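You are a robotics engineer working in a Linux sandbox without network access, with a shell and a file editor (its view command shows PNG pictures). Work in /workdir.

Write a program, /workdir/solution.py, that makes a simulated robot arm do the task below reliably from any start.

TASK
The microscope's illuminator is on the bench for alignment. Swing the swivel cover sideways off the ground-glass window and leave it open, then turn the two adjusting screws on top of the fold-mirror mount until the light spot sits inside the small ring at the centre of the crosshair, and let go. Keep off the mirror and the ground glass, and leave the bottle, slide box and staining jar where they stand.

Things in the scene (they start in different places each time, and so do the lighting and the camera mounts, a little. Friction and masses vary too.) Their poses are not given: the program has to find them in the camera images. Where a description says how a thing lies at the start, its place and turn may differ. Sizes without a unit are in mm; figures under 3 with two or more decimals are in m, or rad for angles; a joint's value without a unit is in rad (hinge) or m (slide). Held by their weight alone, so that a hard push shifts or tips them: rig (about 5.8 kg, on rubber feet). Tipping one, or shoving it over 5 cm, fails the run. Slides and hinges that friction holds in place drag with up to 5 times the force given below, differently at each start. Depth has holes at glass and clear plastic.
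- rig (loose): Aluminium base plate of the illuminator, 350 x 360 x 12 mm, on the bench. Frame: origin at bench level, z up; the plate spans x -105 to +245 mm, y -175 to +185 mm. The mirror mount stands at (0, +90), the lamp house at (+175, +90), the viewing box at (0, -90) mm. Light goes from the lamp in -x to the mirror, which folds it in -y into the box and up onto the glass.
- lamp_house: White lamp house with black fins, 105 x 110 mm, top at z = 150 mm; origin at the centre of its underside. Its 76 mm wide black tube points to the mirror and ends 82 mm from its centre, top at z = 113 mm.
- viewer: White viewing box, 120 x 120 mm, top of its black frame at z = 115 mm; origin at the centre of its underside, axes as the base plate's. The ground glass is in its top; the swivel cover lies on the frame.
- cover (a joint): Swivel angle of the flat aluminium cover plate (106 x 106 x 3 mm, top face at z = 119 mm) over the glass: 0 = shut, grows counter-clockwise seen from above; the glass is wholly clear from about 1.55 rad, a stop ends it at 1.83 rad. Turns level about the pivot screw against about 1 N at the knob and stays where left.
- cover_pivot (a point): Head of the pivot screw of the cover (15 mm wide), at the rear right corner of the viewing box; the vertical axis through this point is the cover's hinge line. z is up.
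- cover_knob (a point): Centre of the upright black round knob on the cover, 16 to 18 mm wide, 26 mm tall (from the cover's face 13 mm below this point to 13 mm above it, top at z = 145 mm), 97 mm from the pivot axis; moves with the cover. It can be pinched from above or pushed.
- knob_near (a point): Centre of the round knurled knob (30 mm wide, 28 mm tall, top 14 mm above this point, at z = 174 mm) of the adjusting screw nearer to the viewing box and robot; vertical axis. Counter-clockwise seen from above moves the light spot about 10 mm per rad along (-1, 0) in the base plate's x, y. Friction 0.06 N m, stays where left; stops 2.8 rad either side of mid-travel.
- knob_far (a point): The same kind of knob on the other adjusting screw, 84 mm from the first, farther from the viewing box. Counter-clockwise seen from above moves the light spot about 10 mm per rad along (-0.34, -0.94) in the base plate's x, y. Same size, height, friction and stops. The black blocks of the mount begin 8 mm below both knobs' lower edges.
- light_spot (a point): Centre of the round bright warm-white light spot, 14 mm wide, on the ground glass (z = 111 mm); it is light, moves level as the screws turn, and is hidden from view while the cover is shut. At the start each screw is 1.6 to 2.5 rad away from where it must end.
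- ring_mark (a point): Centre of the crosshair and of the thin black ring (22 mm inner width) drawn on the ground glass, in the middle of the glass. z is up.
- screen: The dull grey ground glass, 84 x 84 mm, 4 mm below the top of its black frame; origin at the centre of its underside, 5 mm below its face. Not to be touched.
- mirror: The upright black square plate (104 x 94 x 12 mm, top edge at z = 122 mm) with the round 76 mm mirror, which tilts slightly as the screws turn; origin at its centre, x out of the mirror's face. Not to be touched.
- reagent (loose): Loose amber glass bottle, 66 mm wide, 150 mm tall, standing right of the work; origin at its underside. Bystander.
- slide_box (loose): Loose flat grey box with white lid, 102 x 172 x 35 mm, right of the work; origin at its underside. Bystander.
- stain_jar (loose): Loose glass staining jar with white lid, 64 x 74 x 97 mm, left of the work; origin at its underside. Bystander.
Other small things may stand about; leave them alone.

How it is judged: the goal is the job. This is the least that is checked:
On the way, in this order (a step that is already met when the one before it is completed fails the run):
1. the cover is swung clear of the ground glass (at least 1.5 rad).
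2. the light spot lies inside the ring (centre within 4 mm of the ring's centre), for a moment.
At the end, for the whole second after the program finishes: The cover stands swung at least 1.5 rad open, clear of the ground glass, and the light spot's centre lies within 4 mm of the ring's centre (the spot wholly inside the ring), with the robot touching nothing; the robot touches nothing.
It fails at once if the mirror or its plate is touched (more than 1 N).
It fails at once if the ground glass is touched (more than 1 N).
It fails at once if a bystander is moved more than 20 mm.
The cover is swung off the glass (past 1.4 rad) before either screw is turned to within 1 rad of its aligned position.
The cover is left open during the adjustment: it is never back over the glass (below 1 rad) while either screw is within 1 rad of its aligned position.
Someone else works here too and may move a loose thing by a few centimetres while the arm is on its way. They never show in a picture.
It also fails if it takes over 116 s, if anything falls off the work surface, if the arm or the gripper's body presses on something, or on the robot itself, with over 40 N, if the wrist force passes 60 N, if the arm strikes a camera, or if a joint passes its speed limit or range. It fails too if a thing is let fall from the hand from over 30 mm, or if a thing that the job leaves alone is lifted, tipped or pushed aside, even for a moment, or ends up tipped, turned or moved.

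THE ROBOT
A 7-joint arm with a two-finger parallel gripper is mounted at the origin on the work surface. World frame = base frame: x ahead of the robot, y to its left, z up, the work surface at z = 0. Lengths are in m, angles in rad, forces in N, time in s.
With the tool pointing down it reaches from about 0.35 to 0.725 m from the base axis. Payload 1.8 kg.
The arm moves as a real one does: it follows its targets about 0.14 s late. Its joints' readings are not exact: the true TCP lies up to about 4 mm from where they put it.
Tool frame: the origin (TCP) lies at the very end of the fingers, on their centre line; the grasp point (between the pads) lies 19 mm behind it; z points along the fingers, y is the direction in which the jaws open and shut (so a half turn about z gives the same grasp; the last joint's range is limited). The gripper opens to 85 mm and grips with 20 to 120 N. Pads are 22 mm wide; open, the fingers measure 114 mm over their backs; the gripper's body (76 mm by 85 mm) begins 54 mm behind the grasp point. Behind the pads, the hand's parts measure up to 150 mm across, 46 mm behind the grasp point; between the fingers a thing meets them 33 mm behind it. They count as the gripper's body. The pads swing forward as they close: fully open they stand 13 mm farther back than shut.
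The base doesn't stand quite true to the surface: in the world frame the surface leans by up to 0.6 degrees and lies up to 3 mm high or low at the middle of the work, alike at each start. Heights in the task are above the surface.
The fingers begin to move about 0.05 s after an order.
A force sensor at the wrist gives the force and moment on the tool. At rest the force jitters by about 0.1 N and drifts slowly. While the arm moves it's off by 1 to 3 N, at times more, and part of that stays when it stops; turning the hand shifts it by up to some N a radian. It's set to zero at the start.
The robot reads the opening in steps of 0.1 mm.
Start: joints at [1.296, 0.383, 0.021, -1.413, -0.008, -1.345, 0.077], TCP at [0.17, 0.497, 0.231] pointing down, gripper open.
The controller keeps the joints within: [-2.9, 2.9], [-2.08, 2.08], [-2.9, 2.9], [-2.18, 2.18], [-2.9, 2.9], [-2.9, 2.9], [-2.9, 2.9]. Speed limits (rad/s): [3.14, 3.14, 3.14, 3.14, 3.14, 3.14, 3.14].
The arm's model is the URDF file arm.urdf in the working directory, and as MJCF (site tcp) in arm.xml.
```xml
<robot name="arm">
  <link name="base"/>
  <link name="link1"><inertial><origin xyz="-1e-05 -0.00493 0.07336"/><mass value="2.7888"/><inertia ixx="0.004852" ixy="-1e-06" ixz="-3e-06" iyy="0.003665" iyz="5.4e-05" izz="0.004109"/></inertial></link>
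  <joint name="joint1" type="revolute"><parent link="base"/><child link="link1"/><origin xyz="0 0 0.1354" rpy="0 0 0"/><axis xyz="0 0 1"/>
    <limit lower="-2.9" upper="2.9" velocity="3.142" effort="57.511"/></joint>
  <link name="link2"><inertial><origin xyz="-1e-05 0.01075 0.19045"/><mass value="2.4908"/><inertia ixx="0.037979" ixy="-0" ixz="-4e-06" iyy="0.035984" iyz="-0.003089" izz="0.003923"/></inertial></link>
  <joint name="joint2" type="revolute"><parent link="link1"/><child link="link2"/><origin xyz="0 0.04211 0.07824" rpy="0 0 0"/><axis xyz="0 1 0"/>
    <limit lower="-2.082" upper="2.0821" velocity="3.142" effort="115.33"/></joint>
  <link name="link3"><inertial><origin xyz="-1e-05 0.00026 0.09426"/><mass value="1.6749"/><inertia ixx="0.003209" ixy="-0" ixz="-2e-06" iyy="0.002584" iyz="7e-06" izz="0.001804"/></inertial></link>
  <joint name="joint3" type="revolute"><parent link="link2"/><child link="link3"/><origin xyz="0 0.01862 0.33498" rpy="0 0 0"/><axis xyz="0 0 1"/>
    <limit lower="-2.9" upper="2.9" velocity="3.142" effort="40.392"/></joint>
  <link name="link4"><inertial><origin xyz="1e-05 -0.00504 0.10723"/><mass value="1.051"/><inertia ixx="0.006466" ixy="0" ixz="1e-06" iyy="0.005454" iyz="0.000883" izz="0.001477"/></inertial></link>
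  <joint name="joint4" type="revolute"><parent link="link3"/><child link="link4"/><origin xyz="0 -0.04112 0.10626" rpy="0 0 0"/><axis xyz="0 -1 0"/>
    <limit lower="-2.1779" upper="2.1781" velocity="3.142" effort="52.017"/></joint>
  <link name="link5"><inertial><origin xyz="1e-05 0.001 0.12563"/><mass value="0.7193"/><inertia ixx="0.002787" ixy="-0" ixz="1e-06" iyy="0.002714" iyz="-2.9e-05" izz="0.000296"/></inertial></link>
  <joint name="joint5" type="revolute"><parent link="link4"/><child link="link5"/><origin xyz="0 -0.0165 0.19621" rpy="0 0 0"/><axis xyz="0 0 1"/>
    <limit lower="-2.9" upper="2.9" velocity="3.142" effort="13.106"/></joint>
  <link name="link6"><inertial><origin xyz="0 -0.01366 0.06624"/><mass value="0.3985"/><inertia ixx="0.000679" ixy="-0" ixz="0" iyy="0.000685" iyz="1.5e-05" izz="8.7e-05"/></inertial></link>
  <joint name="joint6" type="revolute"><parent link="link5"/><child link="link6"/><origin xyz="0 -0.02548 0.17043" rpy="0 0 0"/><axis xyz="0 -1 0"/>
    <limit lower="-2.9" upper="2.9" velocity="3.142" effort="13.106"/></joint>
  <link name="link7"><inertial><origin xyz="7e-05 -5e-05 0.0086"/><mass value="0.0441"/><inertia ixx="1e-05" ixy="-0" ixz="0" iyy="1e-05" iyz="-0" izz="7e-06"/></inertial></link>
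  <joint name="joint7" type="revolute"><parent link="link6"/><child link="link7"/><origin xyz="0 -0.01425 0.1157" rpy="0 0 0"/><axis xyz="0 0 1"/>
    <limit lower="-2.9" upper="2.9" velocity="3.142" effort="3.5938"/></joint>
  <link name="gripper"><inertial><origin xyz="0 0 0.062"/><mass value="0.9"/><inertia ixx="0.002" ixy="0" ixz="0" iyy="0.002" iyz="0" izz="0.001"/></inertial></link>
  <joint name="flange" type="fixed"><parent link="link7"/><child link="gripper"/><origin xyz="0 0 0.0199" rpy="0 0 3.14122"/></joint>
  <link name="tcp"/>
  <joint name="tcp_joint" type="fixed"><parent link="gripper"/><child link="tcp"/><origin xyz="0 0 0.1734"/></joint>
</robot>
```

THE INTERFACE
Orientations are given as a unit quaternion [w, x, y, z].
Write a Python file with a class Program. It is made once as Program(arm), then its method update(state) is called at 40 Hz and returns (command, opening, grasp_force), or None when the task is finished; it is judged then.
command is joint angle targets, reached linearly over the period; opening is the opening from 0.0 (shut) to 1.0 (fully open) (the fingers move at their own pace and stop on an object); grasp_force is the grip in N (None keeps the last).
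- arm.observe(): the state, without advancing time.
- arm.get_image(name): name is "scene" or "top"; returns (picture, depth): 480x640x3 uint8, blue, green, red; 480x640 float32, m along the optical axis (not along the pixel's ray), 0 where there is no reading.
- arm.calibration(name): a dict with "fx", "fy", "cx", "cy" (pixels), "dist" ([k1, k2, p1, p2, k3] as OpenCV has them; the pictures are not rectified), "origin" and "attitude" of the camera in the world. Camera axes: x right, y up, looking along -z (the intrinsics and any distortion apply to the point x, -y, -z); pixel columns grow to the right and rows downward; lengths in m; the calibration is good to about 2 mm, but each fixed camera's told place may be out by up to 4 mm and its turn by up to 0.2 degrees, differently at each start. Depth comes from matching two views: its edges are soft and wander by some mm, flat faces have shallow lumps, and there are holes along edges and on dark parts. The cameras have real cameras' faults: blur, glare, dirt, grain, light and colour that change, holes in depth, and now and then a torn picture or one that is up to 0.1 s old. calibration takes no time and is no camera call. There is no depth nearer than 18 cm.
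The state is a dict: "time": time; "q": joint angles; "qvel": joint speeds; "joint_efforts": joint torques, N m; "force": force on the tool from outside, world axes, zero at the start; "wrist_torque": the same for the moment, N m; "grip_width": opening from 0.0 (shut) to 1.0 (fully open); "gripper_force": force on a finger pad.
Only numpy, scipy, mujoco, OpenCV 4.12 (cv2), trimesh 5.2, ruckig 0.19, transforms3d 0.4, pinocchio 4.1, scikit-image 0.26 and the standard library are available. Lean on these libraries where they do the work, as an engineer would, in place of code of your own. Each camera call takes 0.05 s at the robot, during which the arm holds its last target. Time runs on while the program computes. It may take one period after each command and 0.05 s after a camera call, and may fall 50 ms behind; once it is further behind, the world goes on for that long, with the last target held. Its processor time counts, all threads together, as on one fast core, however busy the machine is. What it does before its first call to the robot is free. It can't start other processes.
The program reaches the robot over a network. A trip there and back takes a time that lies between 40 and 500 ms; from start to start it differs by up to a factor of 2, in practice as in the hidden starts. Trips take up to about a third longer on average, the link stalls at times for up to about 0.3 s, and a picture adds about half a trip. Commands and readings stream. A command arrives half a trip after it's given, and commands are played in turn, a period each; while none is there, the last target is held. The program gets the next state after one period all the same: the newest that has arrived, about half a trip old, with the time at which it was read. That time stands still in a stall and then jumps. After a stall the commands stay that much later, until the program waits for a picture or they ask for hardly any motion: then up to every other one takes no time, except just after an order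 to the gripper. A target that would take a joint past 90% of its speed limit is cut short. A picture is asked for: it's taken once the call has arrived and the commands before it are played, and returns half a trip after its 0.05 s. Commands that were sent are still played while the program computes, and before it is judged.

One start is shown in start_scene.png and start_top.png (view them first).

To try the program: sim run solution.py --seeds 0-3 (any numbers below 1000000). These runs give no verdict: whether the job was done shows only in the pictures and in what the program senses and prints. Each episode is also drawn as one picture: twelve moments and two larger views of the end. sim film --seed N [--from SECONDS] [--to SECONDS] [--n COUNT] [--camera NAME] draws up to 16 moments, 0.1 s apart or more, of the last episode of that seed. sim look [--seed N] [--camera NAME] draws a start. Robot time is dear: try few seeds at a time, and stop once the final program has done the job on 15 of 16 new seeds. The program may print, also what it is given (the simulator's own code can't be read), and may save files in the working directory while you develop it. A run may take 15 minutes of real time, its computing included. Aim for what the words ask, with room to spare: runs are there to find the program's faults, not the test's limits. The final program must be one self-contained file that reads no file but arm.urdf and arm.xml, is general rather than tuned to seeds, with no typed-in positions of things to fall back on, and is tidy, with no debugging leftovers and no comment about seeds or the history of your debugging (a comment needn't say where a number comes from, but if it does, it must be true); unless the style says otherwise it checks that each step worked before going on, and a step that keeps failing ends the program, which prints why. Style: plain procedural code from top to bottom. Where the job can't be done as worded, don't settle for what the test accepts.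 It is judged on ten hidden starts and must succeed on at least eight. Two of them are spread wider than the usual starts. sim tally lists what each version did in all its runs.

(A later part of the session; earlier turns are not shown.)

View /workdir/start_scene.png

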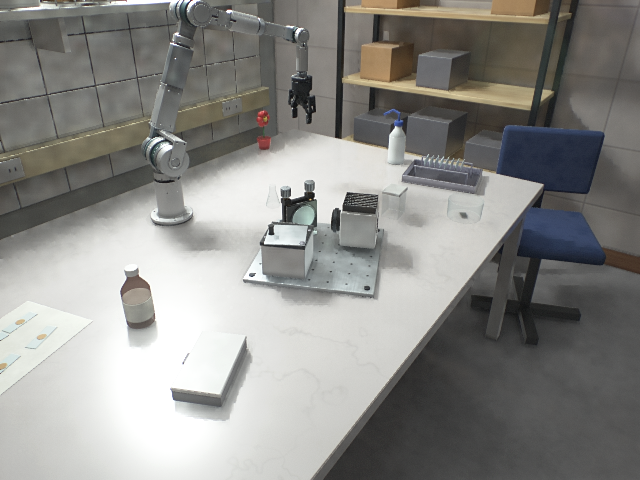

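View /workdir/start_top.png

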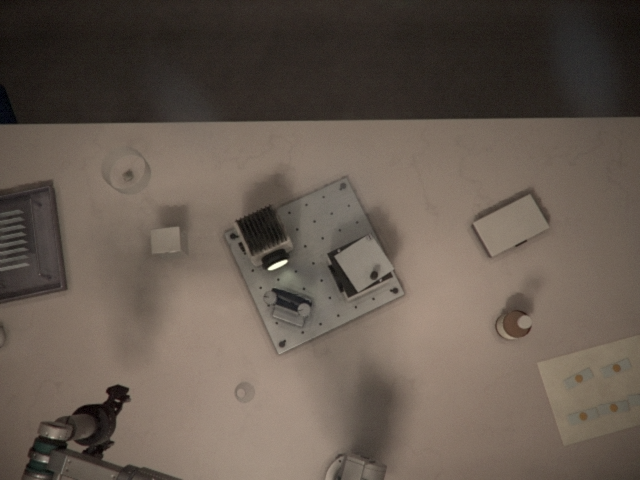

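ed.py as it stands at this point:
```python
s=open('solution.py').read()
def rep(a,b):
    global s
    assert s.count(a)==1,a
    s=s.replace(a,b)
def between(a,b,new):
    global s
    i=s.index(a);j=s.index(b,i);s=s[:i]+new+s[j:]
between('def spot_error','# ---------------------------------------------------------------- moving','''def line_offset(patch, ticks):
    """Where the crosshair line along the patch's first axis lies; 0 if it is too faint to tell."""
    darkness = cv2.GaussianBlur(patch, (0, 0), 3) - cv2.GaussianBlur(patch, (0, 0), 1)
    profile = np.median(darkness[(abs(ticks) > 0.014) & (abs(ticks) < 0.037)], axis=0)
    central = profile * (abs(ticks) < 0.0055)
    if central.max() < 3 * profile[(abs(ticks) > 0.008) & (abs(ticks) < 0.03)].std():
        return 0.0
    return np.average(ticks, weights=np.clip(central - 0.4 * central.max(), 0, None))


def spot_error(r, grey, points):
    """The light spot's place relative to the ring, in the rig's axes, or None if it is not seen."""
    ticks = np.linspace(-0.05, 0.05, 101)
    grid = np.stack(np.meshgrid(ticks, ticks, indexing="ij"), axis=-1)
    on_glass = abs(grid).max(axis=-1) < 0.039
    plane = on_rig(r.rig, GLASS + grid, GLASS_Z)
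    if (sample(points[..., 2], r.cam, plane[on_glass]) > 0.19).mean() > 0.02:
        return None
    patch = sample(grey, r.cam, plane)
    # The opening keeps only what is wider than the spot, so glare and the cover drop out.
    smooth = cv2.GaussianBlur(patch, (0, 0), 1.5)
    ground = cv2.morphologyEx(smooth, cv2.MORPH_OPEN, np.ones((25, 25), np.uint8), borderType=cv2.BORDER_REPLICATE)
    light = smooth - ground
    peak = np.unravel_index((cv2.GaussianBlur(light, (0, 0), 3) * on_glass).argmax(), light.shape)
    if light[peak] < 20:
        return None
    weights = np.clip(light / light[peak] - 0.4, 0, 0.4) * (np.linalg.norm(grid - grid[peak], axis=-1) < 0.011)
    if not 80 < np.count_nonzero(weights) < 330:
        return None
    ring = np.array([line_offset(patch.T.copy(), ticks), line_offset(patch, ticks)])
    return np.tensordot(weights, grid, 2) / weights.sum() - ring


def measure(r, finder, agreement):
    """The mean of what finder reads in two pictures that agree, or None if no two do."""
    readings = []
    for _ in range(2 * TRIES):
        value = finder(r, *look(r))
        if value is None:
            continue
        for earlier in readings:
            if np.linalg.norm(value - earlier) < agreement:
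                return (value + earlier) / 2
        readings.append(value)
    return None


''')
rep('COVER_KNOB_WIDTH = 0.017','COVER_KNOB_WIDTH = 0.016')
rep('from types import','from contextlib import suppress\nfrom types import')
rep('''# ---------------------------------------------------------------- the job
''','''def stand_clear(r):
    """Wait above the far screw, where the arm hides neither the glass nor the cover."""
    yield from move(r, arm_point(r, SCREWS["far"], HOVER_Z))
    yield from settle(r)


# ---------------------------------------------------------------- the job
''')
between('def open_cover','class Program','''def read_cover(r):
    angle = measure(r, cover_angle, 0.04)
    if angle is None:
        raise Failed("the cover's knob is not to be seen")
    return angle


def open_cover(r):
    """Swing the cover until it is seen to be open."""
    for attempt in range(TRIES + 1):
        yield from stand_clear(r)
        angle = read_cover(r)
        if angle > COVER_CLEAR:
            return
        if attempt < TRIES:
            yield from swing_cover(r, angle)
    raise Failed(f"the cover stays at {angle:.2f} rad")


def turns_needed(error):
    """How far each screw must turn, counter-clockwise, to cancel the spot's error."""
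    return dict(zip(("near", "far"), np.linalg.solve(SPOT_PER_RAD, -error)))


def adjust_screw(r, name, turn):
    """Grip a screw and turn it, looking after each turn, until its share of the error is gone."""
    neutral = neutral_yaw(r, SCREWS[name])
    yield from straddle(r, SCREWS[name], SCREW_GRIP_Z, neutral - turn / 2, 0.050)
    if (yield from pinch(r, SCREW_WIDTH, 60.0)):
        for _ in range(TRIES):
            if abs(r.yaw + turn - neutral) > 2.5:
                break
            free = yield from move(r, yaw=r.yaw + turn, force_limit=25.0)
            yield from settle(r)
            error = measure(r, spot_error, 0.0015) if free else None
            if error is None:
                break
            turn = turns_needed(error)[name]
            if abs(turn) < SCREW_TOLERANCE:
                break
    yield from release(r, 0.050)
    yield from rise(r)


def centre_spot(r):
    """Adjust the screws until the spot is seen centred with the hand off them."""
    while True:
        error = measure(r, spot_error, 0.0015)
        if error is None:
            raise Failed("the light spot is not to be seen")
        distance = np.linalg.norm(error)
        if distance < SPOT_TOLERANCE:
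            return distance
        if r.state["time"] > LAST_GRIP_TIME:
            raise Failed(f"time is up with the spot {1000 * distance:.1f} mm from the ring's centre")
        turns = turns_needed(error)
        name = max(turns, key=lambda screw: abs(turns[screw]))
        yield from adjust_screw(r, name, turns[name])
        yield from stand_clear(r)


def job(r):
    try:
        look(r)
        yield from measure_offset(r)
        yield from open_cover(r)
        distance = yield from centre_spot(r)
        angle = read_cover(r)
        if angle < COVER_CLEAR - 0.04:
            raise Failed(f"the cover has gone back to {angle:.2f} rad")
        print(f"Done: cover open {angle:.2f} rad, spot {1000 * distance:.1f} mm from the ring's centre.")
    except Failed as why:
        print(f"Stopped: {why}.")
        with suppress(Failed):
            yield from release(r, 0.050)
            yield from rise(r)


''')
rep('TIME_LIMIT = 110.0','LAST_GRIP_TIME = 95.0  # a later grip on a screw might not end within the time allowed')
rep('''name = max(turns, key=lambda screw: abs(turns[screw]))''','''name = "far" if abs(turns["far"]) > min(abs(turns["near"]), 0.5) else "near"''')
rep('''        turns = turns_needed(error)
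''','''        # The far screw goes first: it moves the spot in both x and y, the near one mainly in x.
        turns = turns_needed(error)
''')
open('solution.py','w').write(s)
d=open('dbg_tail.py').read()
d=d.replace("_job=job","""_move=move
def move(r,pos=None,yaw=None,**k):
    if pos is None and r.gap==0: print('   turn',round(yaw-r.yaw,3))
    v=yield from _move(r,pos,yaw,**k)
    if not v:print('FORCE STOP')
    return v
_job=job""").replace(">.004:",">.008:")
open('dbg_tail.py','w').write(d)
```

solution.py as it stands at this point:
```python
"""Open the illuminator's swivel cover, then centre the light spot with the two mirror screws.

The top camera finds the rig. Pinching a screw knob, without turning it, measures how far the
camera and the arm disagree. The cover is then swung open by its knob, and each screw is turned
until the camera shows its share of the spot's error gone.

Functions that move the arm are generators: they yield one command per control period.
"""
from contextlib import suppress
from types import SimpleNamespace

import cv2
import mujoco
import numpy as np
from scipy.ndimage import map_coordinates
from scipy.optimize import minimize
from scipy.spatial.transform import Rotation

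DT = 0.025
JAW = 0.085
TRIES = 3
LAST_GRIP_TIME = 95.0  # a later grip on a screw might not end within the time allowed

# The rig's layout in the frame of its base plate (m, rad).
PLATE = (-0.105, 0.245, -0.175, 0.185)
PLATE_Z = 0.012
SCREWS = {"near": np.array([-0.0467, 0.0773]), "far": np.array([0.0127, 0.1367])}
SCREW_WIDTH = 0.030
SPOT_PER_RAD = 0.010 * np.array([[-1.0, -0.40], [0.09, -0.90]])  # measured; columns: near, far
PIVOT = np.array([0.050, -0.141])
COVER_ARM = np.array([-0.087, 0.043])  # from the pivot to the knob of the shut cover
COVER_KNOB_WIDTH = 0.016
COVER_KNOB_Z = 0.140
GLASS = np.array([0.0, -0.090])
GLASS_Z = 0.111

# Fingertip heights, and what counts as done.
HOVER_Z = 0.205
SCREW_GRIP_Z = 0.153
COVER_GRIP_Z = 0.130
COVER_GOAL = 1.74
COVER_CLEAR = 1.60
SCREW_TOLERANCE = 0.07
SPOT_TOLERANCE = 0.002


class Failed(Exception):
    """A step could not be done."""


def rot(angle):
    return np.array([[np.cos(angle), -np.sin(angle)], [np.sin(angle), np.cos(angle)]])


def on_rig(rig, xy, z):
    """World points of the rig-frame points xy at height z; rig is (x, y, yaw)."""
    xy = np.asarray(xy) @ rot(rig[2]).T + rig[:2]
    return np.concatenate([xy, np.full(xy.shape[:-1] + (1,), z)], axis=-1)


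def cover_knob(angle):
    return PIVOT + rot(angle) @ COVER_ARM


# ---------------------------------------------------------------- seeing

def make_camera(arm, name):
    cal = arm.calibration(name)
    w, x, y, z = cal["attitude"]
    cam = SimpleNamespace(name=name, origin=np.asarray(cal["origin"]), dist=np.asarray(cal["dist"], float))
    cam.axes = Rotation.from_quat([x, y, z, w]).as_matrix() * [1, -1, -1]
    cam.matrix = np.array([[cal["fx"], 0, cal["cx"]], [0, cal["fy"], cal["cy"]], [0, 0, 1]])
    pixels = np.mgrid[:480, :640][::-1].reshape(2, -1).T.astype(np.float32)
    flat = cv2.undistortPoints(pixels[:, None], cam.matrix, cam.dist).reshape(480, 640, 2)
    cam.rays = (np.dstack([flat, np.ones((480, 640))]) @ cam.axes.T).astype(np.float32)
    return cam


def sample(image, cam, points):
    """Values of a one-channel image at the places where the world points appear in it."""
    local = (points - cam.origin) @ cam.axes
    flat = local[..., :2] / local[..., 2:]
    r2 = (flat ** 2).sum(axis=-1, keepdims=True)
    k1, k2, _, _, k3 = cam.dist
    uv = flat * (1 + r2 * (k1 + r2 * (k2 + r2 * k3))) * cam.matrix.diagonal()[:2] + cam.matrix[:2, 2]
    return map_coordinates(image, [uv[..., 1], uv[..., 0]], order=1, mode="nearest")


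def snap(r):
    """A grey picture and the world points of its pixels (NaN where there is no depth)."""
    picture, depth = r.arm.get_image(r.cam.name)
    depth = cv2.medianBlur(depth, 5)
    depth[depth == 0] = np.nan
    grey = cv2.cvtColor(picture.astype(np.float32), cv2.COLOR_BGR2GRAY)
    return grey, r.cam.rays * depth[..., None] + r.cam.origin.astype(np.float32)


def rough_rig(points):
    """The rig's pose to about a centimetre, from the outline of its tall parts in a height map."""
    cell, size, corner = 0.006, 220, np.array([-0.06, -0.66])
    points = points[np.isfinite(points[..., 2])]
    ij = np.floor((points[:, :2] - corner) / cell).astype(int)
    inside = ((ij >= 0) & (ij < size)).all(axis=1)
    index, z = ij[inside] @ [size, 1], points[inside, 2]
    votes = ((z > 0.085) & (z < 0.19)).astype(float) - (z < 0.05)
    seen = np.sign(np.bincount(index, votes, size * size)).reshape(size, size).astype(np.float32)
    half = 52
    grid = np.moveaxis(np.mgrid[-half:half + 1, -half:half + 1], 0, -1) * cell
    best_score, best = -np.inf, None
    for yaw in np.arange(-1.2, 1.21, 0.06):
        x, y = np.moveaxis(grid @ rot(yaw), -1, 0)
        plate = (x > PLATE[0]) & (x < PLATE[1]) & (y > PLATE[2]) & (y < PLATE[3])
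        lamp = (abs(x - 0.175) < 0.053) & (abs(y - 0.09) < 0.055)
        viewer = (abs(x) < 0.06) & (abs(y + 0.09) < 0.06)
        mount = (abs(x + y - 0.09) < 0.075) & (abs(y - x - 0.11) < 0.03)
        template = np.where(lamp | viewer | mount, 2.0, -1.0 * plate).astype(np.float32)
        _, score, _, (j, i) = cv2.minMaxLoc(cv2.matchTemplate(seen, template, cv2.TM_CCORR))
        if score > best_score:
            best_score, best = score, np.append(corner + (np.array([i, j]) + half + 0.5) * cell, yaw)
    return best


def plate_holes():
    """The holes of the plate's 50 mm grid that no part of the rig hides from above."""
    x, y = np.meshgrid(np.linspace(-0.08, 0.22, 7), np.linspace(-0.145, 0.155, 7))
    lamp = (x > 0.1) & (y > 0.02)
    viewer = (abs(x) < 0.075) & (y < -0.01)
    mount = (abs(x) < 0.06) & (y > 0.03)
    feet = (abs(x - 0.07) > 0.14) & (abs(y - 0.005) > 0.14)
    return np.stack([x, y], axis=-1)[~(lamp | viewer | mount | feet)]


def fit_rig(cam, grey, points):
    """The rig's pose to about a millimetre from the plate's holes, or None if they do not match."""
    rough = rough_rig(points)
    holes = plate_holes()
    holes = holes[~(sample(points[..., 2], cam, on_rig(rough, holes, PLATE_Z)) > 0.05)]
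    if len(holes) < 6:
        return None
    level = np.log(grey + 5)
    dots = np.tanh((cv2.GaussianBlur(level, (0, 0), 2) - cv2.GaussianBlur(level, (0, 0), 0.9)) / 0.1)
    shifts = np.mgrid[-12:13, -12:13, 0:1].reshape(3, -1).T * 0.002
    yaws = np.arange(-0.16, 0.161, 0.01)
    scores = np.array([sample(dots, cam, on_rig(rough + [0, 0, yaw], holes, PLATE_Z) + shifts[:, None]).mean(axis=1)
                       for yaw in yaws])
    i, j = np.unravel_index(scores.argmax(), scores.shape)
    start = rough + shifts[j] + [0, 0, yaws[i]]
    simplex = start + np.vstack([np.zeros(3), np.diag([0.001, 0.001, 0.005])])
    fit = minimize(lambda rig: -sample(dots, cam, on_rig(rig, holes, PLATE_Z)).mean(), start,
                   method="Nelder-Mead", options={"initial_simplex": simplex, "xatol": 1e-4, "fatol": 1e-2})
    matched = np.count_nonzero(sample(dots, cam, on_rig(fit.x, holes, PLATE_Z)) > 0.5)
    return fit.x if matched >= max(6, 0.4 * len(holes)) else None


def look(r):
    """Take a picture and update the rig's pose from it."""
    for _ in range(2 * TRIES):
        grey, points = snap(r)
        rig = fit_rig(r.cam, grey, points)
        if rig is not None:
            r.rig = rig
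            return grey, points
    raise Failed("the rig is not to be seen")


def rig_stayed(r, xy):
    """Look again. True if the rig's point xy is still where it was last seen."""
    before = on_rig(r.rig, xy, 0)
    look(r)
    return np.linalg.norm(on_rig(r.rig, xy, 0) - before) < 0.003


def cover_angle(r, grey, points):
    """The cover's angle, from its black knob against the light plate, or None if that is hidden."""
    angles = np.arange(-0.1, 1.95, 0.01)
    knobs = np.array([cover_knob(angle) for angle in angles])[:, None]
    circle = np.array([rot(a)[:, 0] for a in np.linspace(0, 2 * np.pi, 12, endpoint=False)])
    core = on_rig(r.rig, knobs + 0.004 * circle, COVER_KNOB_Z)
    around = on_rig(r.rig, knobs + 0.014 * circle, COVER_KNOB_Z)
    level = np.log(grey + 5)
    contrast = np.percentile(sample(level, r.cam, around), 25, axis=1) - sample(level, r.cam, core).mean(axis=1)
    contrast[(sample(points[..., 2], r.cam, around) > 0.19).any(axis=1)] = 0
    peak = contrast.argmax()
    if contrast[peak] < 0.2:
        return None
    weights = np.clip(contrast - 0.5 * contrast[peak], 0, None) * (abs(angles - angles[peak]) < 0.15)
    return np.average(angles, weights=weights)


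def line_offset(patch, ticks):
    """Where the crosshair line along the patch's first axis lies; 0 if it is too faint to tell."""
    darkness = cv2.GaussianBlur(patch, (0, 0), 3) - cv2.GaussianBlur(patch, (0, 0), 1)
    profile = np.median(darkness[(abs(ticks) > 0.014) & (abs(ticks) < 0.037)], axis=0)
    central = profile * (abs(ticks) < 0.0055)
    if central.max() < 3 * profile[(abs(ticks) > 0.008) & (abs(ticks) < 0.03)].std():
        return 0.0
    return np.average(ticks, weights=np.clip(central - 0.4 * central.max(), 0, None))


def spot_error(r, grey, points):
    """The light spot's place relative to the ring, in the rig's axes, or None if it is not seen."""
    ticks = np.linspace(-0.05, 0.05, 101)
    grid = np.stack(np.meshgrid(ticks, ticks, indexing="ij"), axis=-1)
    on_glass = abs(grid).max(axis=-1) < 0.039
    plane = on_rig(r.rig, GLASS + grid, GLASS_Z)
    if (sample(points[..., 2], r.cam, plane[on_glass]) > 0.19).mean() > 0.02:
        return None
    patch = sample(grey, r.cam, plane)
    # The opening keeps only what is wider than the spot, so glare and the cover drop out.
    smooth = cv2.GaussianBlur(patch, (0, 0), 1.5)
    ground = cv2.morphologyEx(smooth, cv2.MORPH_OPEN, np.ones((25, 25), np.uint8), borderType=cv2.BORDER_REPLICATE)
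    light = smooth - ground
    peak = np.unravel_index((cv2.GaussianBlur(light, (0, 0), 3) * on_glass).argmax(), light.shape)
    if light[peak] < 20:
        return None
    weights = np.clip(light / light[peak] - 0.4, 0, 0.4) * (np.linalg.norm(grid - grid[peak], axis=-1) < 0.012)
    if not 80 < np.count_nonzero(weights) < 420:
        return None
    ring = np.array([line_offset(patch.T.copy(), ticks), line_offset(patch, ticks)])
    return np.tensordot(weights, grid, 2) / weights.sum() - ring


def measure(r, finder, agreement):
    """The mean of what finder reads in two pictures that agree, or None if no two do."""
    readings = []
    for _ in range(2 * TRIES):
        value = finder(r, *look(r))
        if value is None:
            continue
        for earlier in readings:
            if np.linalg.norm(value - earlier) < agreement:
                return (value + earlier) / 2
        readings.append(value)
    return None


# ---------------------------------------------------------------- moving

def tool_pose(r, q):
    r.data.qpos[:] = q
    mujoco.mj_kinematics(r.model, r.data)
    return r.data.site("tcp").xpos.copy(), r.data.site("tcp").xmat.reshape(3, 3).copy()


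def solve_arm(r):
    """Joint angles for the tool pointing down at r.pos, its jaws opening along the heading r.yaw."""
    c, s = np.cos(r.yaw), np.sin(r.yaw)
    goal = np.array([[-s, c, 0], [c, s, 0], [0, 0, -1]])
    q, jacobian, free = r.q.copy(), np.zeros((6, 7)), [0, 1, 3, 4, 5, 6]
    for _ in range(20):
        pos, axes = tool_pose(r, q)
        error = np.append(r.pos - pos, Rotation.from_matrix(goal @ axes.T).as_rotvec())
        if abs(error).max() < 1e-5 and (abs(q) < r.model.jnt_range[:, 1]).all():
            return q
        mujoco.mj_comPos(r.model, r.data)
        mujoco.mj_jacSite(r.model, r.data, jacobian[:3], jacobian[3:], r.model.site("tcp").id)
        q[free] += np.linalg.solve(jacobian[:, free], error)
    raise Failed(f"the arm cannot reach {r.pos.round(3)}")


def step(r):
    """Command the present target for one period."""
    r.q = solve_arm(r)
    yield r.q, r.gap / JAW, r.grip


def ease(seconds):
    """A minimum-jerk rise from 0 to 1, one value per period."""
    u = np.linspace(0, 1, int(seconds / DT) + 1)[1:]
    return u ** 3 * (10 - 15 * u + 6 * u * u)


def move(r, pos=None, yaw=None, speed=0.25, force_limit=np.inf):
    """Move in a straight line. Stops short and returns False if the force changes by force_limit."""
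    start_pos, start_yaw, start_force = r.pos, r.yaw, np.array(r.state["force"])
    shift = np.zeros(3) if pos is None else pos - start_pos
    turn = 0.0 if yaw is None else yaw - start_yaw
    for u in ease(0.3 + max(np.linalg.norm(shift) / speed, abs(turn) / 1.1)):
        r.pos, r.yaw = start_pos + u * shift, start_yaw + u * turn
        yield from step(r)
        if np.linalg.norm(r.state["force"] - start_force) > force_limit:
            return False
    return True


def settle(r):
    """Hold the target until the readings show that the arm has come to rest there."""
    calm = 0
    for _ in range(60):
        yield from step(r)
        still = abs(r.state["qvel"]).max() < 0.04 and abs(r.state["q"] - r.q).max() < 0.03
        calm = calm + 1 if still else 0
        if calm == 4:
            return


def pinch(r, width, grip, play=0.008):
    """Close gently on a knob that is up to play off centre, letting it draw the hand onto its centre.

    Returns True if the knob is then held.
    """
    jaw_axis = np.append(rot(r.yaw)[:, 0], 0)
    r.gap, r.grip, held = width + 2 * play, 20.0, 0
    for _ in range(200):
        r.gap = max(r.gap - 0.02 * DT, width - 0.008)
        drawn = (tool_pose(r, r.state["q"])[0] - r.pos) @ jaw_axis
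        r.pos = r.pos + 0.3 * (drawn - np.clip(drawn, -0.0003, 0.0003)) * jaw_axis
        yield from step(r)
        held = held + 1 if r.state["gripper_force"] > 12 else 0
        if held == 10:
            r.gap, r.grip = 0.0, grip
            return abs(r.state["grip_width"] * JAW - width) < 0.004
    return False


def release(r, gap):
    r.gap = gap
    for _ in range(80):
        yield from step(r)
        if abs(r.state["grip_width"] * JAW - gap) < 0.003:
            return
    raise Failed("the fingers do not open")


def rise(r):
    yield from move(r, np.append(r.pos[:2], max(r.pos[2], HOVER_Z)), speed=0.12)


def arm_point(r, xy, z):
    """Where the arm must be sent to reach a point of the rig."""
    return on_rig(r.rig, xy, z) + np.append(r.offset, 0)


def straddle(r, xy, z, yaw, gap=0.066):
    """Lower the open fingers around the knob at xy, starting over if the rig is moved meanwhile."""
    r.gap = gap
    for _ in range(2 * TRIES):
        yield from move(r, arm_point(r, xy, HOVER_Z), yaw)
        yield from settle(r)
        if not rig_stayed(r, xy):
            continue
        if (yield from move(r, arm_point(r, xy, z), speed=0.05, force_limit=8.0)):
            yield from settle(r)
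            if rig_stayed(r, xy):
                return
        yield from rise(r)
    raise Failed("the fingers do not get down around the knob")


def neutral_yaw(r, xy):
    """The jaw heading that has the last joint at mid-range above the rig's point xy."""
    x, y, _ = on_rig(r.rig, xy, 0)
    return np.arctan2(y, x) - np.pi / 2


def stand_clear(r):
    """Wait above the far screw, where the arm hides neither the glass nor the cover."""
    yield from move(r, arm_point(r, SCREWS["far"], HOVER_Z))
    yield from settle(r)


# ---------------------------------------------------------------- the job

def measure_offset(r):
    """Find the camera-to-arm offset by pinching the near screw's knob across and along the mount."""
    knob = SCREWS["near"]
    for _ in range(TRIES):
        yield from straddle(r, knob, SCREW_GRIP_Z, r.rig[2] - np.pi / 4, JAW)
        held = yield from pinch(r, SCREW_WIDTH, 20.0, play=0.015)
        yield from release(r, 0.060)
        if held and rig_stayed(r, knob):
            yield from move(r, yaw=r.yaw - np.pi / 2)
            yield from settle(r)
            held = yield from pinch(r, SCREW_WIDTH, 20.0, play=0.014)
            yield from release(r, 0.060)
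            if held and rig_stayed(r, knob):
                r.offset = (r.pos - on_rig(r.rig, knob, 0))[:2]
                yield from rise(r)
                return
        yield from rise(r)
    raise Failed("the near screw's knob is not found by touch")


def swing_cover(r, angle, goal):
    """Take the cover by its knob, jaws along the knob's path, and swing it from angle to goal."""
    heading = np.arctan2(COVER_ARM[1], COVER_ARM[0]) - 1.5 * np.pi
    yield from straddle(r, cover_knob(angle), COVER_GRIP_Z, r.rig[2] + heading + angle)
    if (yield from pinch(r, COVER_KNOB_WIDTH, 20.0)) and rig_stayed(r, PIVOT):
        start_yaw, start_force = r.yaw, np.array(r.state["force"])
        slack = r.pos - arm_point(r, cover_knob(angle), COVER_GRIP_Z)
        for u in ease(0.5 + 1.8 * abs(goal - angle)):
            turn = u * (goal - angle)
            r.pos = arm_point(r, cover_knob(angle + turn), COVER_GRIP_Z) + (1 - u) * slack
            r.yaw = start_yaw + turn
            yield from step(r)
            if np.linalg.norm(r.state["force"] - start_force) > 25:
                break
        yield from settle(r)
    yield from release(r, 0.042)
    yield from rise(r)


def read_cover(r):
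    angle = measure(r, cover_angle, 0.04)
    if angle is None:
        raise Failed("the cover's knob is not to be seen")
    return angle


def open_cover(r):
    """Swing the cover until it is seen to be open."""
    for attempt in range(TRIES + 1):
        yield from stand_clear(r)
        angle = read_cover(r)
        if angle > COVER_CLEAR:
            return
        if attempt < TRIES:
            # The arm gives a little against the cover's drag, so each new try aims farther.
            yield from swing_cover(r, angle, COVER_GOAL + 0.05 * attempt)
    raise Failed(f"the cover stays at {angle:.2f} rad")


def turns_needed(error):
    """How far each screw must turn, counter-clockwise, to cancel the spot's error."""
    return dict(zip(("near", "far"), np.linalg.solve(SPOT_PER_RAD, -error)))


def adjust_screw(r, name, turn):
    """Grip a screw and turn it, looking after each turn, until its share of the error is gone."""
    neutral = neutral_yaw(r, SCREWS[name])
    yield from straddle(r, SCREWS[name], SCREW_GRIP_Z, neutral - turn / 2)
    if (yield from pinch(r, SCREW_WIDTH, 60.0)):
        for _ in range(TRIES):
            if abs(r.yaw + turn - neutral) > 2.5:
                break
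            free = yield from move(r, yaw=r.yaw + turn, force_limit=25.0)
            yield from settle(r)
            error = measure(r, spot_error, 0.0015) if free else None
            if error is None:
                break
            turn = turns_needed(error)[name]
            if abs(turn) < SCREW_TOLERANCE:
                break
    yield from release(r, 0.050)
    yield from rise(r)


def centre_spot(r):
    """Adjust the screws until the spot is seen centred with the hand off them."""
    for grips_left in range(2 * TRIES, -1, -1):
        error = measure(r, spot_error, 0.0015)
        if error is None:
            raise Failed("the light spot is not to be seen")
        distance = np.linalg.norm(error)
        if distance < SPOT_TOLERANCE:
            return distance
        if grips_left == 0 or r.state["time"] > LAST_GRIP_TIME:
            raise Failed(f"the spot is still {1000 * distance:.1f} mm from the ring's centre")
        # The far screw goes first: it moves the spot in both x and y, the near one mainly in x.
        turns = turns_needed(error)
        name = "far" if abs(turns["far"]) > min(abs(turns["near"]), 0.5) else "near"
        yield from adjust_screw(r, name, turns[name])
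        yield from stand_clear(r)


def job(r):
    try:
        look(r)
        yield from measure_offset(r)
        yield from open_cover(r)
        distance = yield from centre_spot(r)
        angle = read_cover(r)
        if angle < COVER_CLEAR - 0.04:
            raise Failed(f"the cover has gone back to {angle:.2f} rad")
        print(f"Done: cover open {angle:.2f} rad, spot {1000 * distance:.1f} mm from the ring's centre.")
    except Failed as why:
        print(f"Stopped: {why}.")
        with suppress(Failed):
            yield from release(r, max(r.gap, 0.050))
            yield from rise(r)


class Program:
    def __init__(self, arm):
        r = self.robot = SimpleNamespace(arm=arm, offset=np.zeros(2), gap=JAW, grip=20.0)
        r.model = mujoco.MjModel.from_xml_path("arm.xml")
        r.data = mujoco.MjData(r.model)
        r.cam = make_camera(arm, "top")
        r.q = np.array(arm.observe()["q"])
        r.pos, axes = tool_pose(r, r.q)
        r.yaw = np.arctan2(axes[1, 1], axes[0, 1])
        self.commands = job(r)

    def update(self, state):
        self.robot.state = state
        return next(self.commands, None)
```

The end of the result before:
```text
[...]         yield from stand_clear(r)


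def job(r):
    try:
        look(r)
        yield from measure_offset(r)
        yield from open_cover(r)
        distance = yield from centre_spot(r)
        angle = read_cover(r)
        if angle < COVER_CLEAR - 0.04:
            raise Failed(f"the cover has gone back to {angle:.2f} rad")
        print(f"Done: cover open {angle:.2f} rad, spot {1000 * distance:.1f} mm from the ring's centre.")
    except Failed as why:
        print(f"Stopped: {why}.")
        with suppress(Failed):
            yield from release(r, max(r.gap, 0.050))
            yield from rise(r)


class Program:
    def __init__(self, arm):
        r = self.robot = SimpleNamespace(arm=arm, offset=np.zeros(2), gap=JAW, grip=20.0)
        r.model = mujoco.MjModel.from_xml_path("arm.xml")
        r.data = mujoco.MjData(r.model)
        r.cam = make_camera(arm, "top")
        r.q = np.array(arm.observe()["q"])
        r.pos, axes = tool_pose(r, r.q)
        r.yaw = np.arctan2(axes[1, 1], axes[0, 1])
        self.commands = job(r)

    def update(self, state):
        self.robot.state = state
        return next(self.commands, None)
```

```bash
cd /workdir; cat > ed4.py <<'E'
exec(open('ed.py').read().split("between('def spot_error'")[0])
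rep('r.gap - 0.02 * DT','r.gap - 0.013 * DT')
rep("# The opening keeps only what is wider than the spot, so glare and the cover drop out.","# Whatever is wider than the spot, such as glare or the cover, counts as background.")
rep("# Fingertip heights, and what counts as done.","# Fingertip heights (m), cover angles (rad), and the errors accepted at a screw (rad) and the spot (m).")
open('solution.py','w').write(s)
E
python ed4.py; sim run solution.py --seeds 100-103
```

```text
seed 100: ran (64.74 s, 0.31 s of it while the program computed)
  peaks (forces smoothed over 0.04 s; joint_speed as a share of its limit): {'wrist_N': 10.25, 'joint_speed': 0.58}
  printed:
    Done: cover open 1.71 rad, spot 0.4 mm from the ring's centre.
seed 101: ran (56.54 s, 0.37 s of it while the program computed)
  peaks (forces smoothed over 0.04 s; joint_speed as a share of its limit): {'wrist_N': 10.07, 'joint_speed': 0.6}
  printed:
    Done: cover open 1.70 rad, spot 0.2 mm from the ring's centre.
seed 102: ran (63.08 s, 0.41 s of it while the program computed)
  peaks (forces smoothed over 0.04 s; joint_speed as a share of its limit): {'wrist_N': 8.31, 'joint_speed': 0.59}; upsets: ['rig was moved 26 mm at 2.5 s']
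  printed:
    Done: cover open 1.68 rad, spot 0.6 mm from the ring's centre.
seed 103: ran (67.67 s, 0.49 s of it while the program computed)
  peaks (forces smoothed over 0.04 s; joint_speed as a share of its limit): {'wrist_N': 8.05, 'joint_speed': 0.59}; upsets: ['rig was moved 18 mm at 2.7 s']
  printed:
    Done: cover open 1.69 rad, spot 0.6 mm from the ring's centre.
seed 100 drawn, picture: /workdir/pics/film_20_100.png
seed 101 drawn, picture: /workdir/pics/film_20_101.png
seed 102 drawn, picture: /workdir/pics/film_20_102.png
seed 103 drawn, picture: /workdir/pics/film_20_103.png
4 run
```

```bash
cd /workdir; sim run solution.py --seeds 104-107 | grep -v drawn; sim run solution.py --seeds 108-111 | grep -v drawn
```

```text
seed 104: ran (63.79 s, 0.42 s of it while the program computed)
  peaks (forces smoothed over 0.04 s; joint_speed as a share of its limit): {'wrist_N': 9.73, 'joint_speed': 0.57}
  printed:
    Done: cover open 1.69 rad, spot 0.2 mm from the ring's centre.
seed 105: ran (67.52 s, 0.37 s of it while the program computed)
  peaks (forces smoothed over 0.04 s; joint_speed as a share of its limit): {'wrist_N': 10.67, 'joint_speed': 0.57}; upsets: ['rig was moved 29 mm at 4.5 s']
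  printed:
    Done: cover open 1.68 rad, spot 0.3 mm from the ring's centre.
seed 106: ran (56.13 s, 0.33 s of it while the program computed)
  peaks (forces smoothed over 0.04 s; joint_speed as a share of its limit): {'wrist_N': 9.26, 'joint_speed': 0.58}
  printed:
    Done: cover open 1.70 rad, spot 0.6 mm from the ring's centre.
seed 107: ran (60.99 s, 0.32 s of it while the program computed)
  peaks (forces smoothed over 0.04 s; joint_speed as a share of its limit): {'wrist_N': 7.62, 'joint_speed': 0.61}
  printed:
    Done: cover open 1.70 rad, spot 0.4 mm from the ring's centre.
4 run
seed 108: ran (59.13 s, 0.51 s of it while the program computed)
  peaks (forces smoothed over 0.04 s; joint_speed as a share of its limit): {'wrist_N': 9.71, 'joint_speed': 0.57}; upsets: ['rig was moved 27 mm at 2.1 s']
  printed:
    Done: cover open 1.69 rad, spot 0.2 mm from the ring's centre.
seed 109: ran (55.93 s, 0.53 s of it while the program computed)
  peaks (forces smoothed over 0.04 s; joint_speed as a share of its limit): {'wrist_N': 11.13, 'joint_speed': 0.58}
  printed:
    Done: cover open 1.68 rad, spot 0.5 mm from the ring's centre.
seed 110: ran (62.86 s, 0.39 s of it while the program computed)
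  peaks (forces smoothed over 0.04 s; joint_speed as a share of its limit): {'wrist_N': 9.5, 'joint_speed': 0.58}
  printed:
    Done: cover open 1.69 rad, spot 0.1 mm from the ring's centre.
seed 111: ran (63.18 s, 0.45 s of it while the program computed)
  peaks (forces smoothed over 0.04 s; joint_speed as a share of its limit): {'wrist_N': 7.86, 'joint_speed': 0.59}
  printed:
    Done: cover open 1.69 rad, spot 0.5 mm from the ring's centre.
4 run
```

```bash
cd /workdir; sim run solution.py --seeds 112-115 | grep -v drawn; sim tally; python -c "
import cv2,numpy as np,glob
o=[]
for s in range(100,116):
    im=cv2.imread(glob.glob(f'pics/film_*_{s}.png')[0])[675:,:600]
    c=cv2.resize(im[130:330,240:480],None,fx=2,fy=2,interpolation=cv2.INTER_CUBIC);cv2.putText(c,str(s),(5,25),0,.8,(0,255,255),2);o.append(c)
cv2.imwrite('a.png',np.vstack([np.hstack(o[i:i+4]) for i in range(0,16,4)]))"
```

View /workdir/a.png

```text
seed 112: ran (56.29 s, 0.43 s of it while the program computed)
  peaks (forces smoothed over 0.04 s; joint_speed as a share of its limit): {'wrist_N': 10.04, 'joint_speed': 0.57}
  printed:
    Done: cover open 1.67 rad, spot 0.3 mm from the ring's centre.
seed 113: ran (57.35 s, 0.42 s of it while the program computed)
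  peaks (forces smoothed over 0.04 s; joint_speed as a share of its limit): {'wrist_N': 10.36, 'joint_speed': 0.61}
  printed:
    Done: cover open 1.72 rad, spot 0.5 mm from the ring's centre.
seed 114: ran (63.41 s, 0.49 s of it while the program computed)
  peaks (forces smoothed over 0.04 s; joint_speed as a share of its limit): {'wrist_N': 9.92, 'joint_speed': 0.59}
  printed:
    Done: cover open 1.68 rad, spot 0.5 mm from the ring's centre.
seed 115: ran (62.38 s, 0.65 s of it while the program computed)
  peaks (forces smoothed over 0.04 s; joint_speed as a share of its limit): {'wrist_N': 11.38, 'joint_speed': 0.56}
  printed:
    Done: cover open 1.66 rad, spot 0.7 mm from the ring's centre.
4 run
version 1, cap.py: 6 runs, on seeds 0-5; peak wrist force 0 N, highest fall 0 mm, largest shift of a thing to be left alone 0 mm
version 2, e1.py: 1 runs, on seeds 0; peak wrist force 4 N, highest fall 0 mm, largest shift of a thing to be left alone 0 mm
version 3, dbg.py: 1 runs, on seeds 0; peak wrist force 7 N, highest fall 0 mm, largest shift of a thing to be left alone 0 mm
version 4, dbg.py: 4 runs, on seeds 1-4; peak wrist force 9 N, highest fall 0 mm, largest shift of a thing to be left alone 0 mm
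version 5, dbg.py: 4 runs, on seeds 11,13,18,21; peak wrist force 14 N, highest fall 0 mm, largest shift of a thing to be left alone 0 mm
version 6, solution.py as it stands: 16 runs, on seeds 100-115; peak wrist force 11 N, highest fall 0 mm, largest shift of a thing to be left alone 0 mm
```

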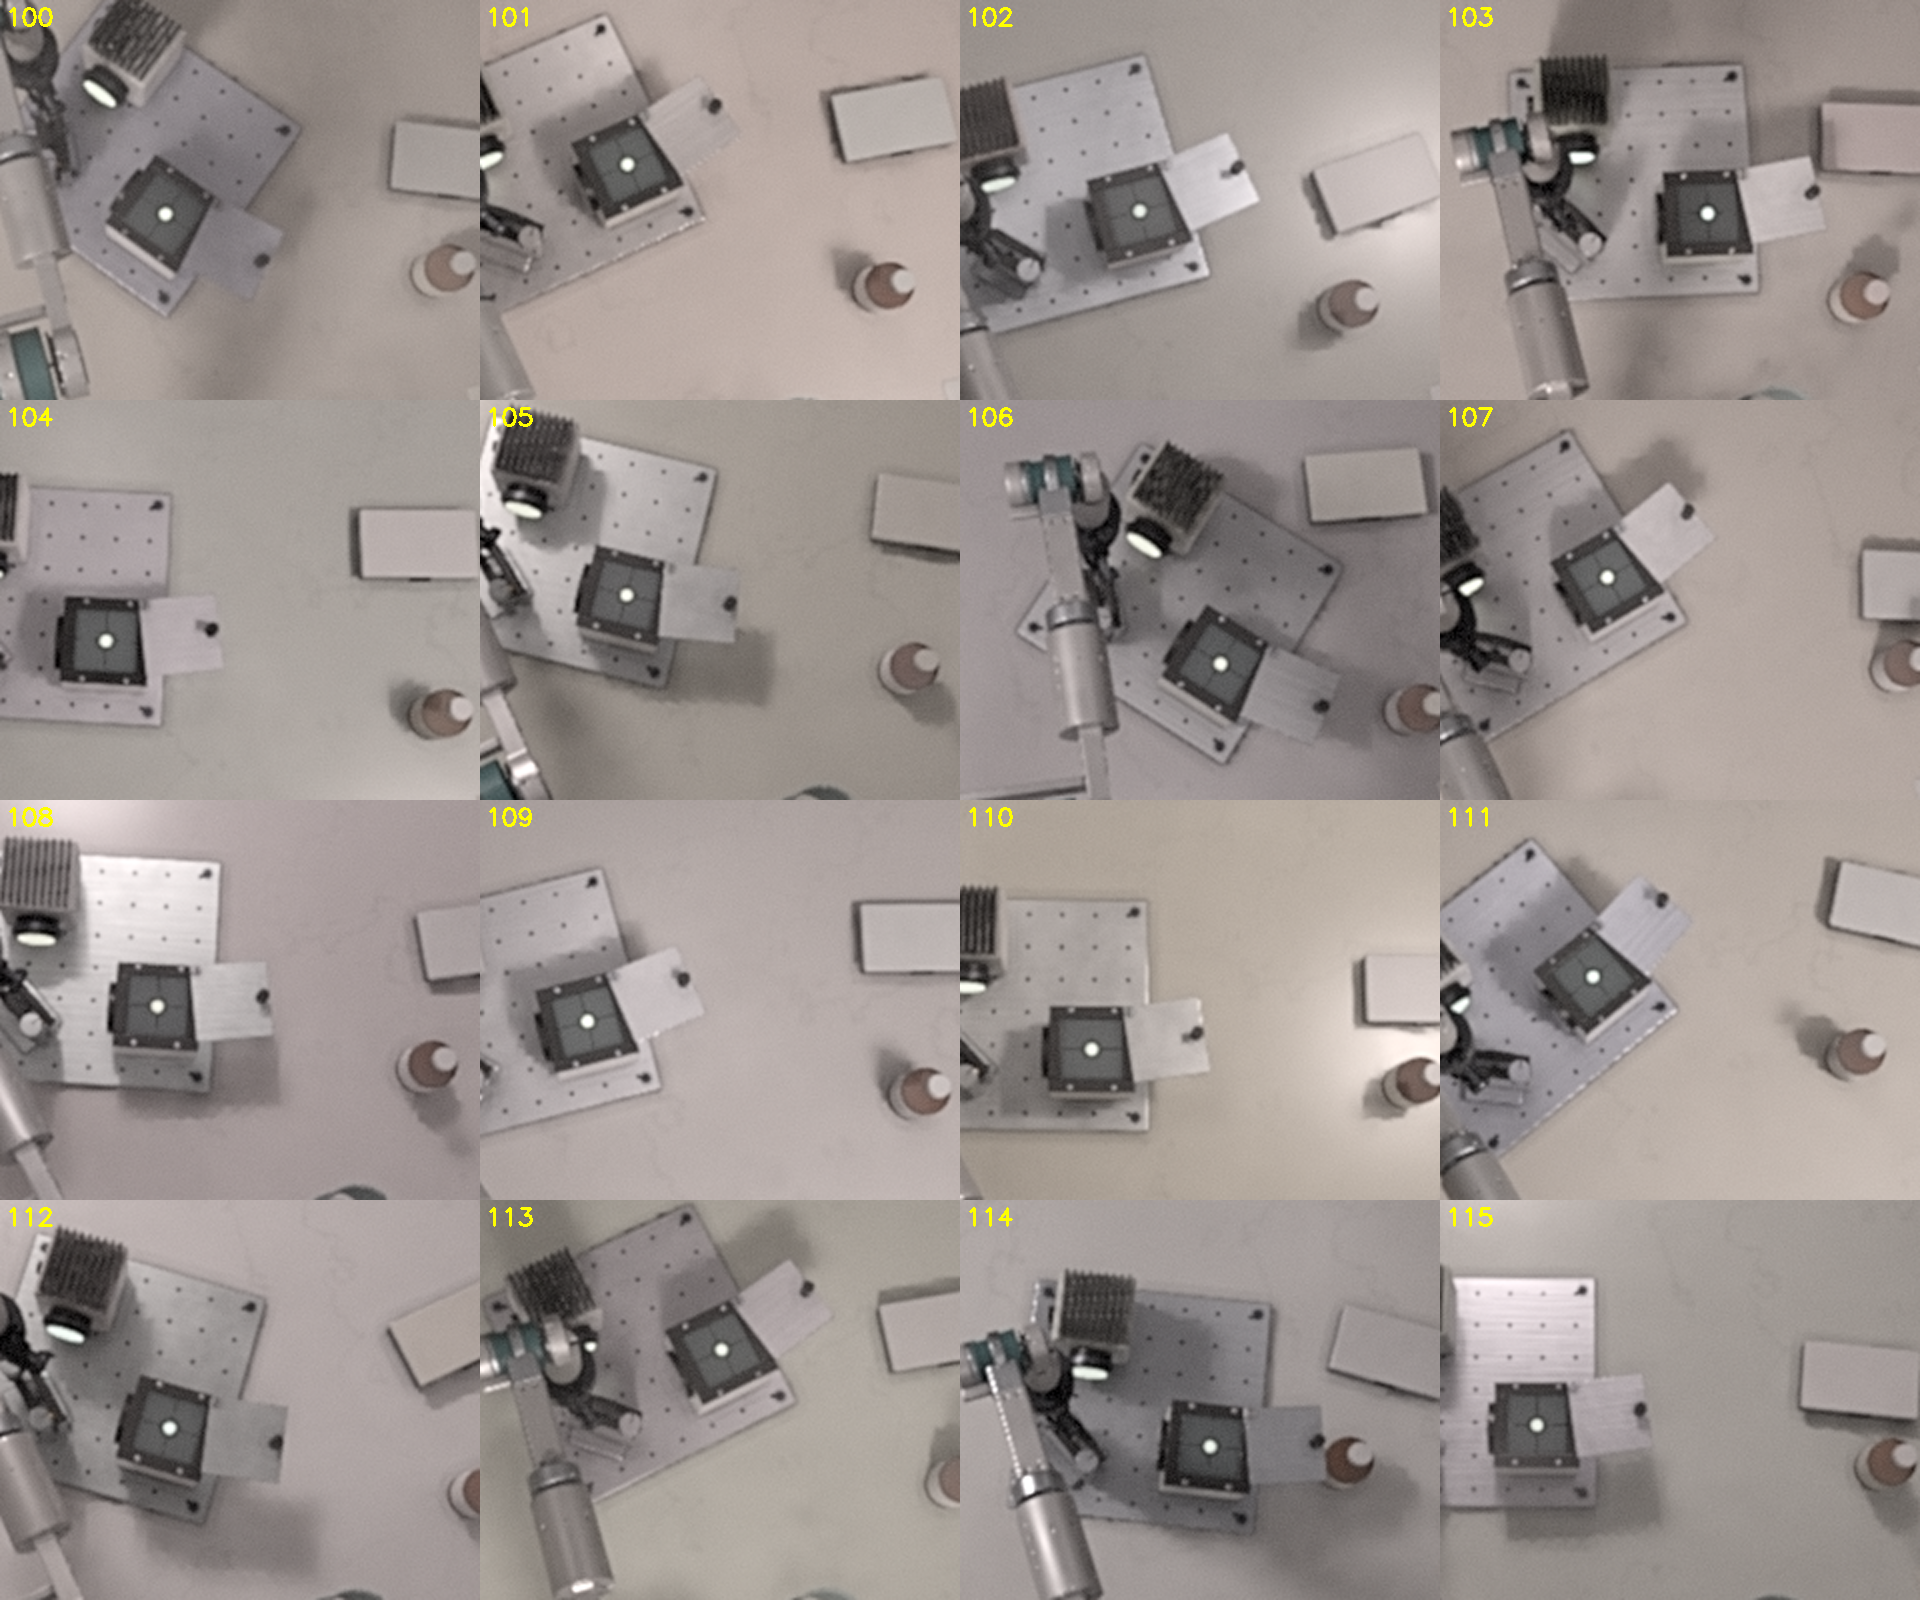

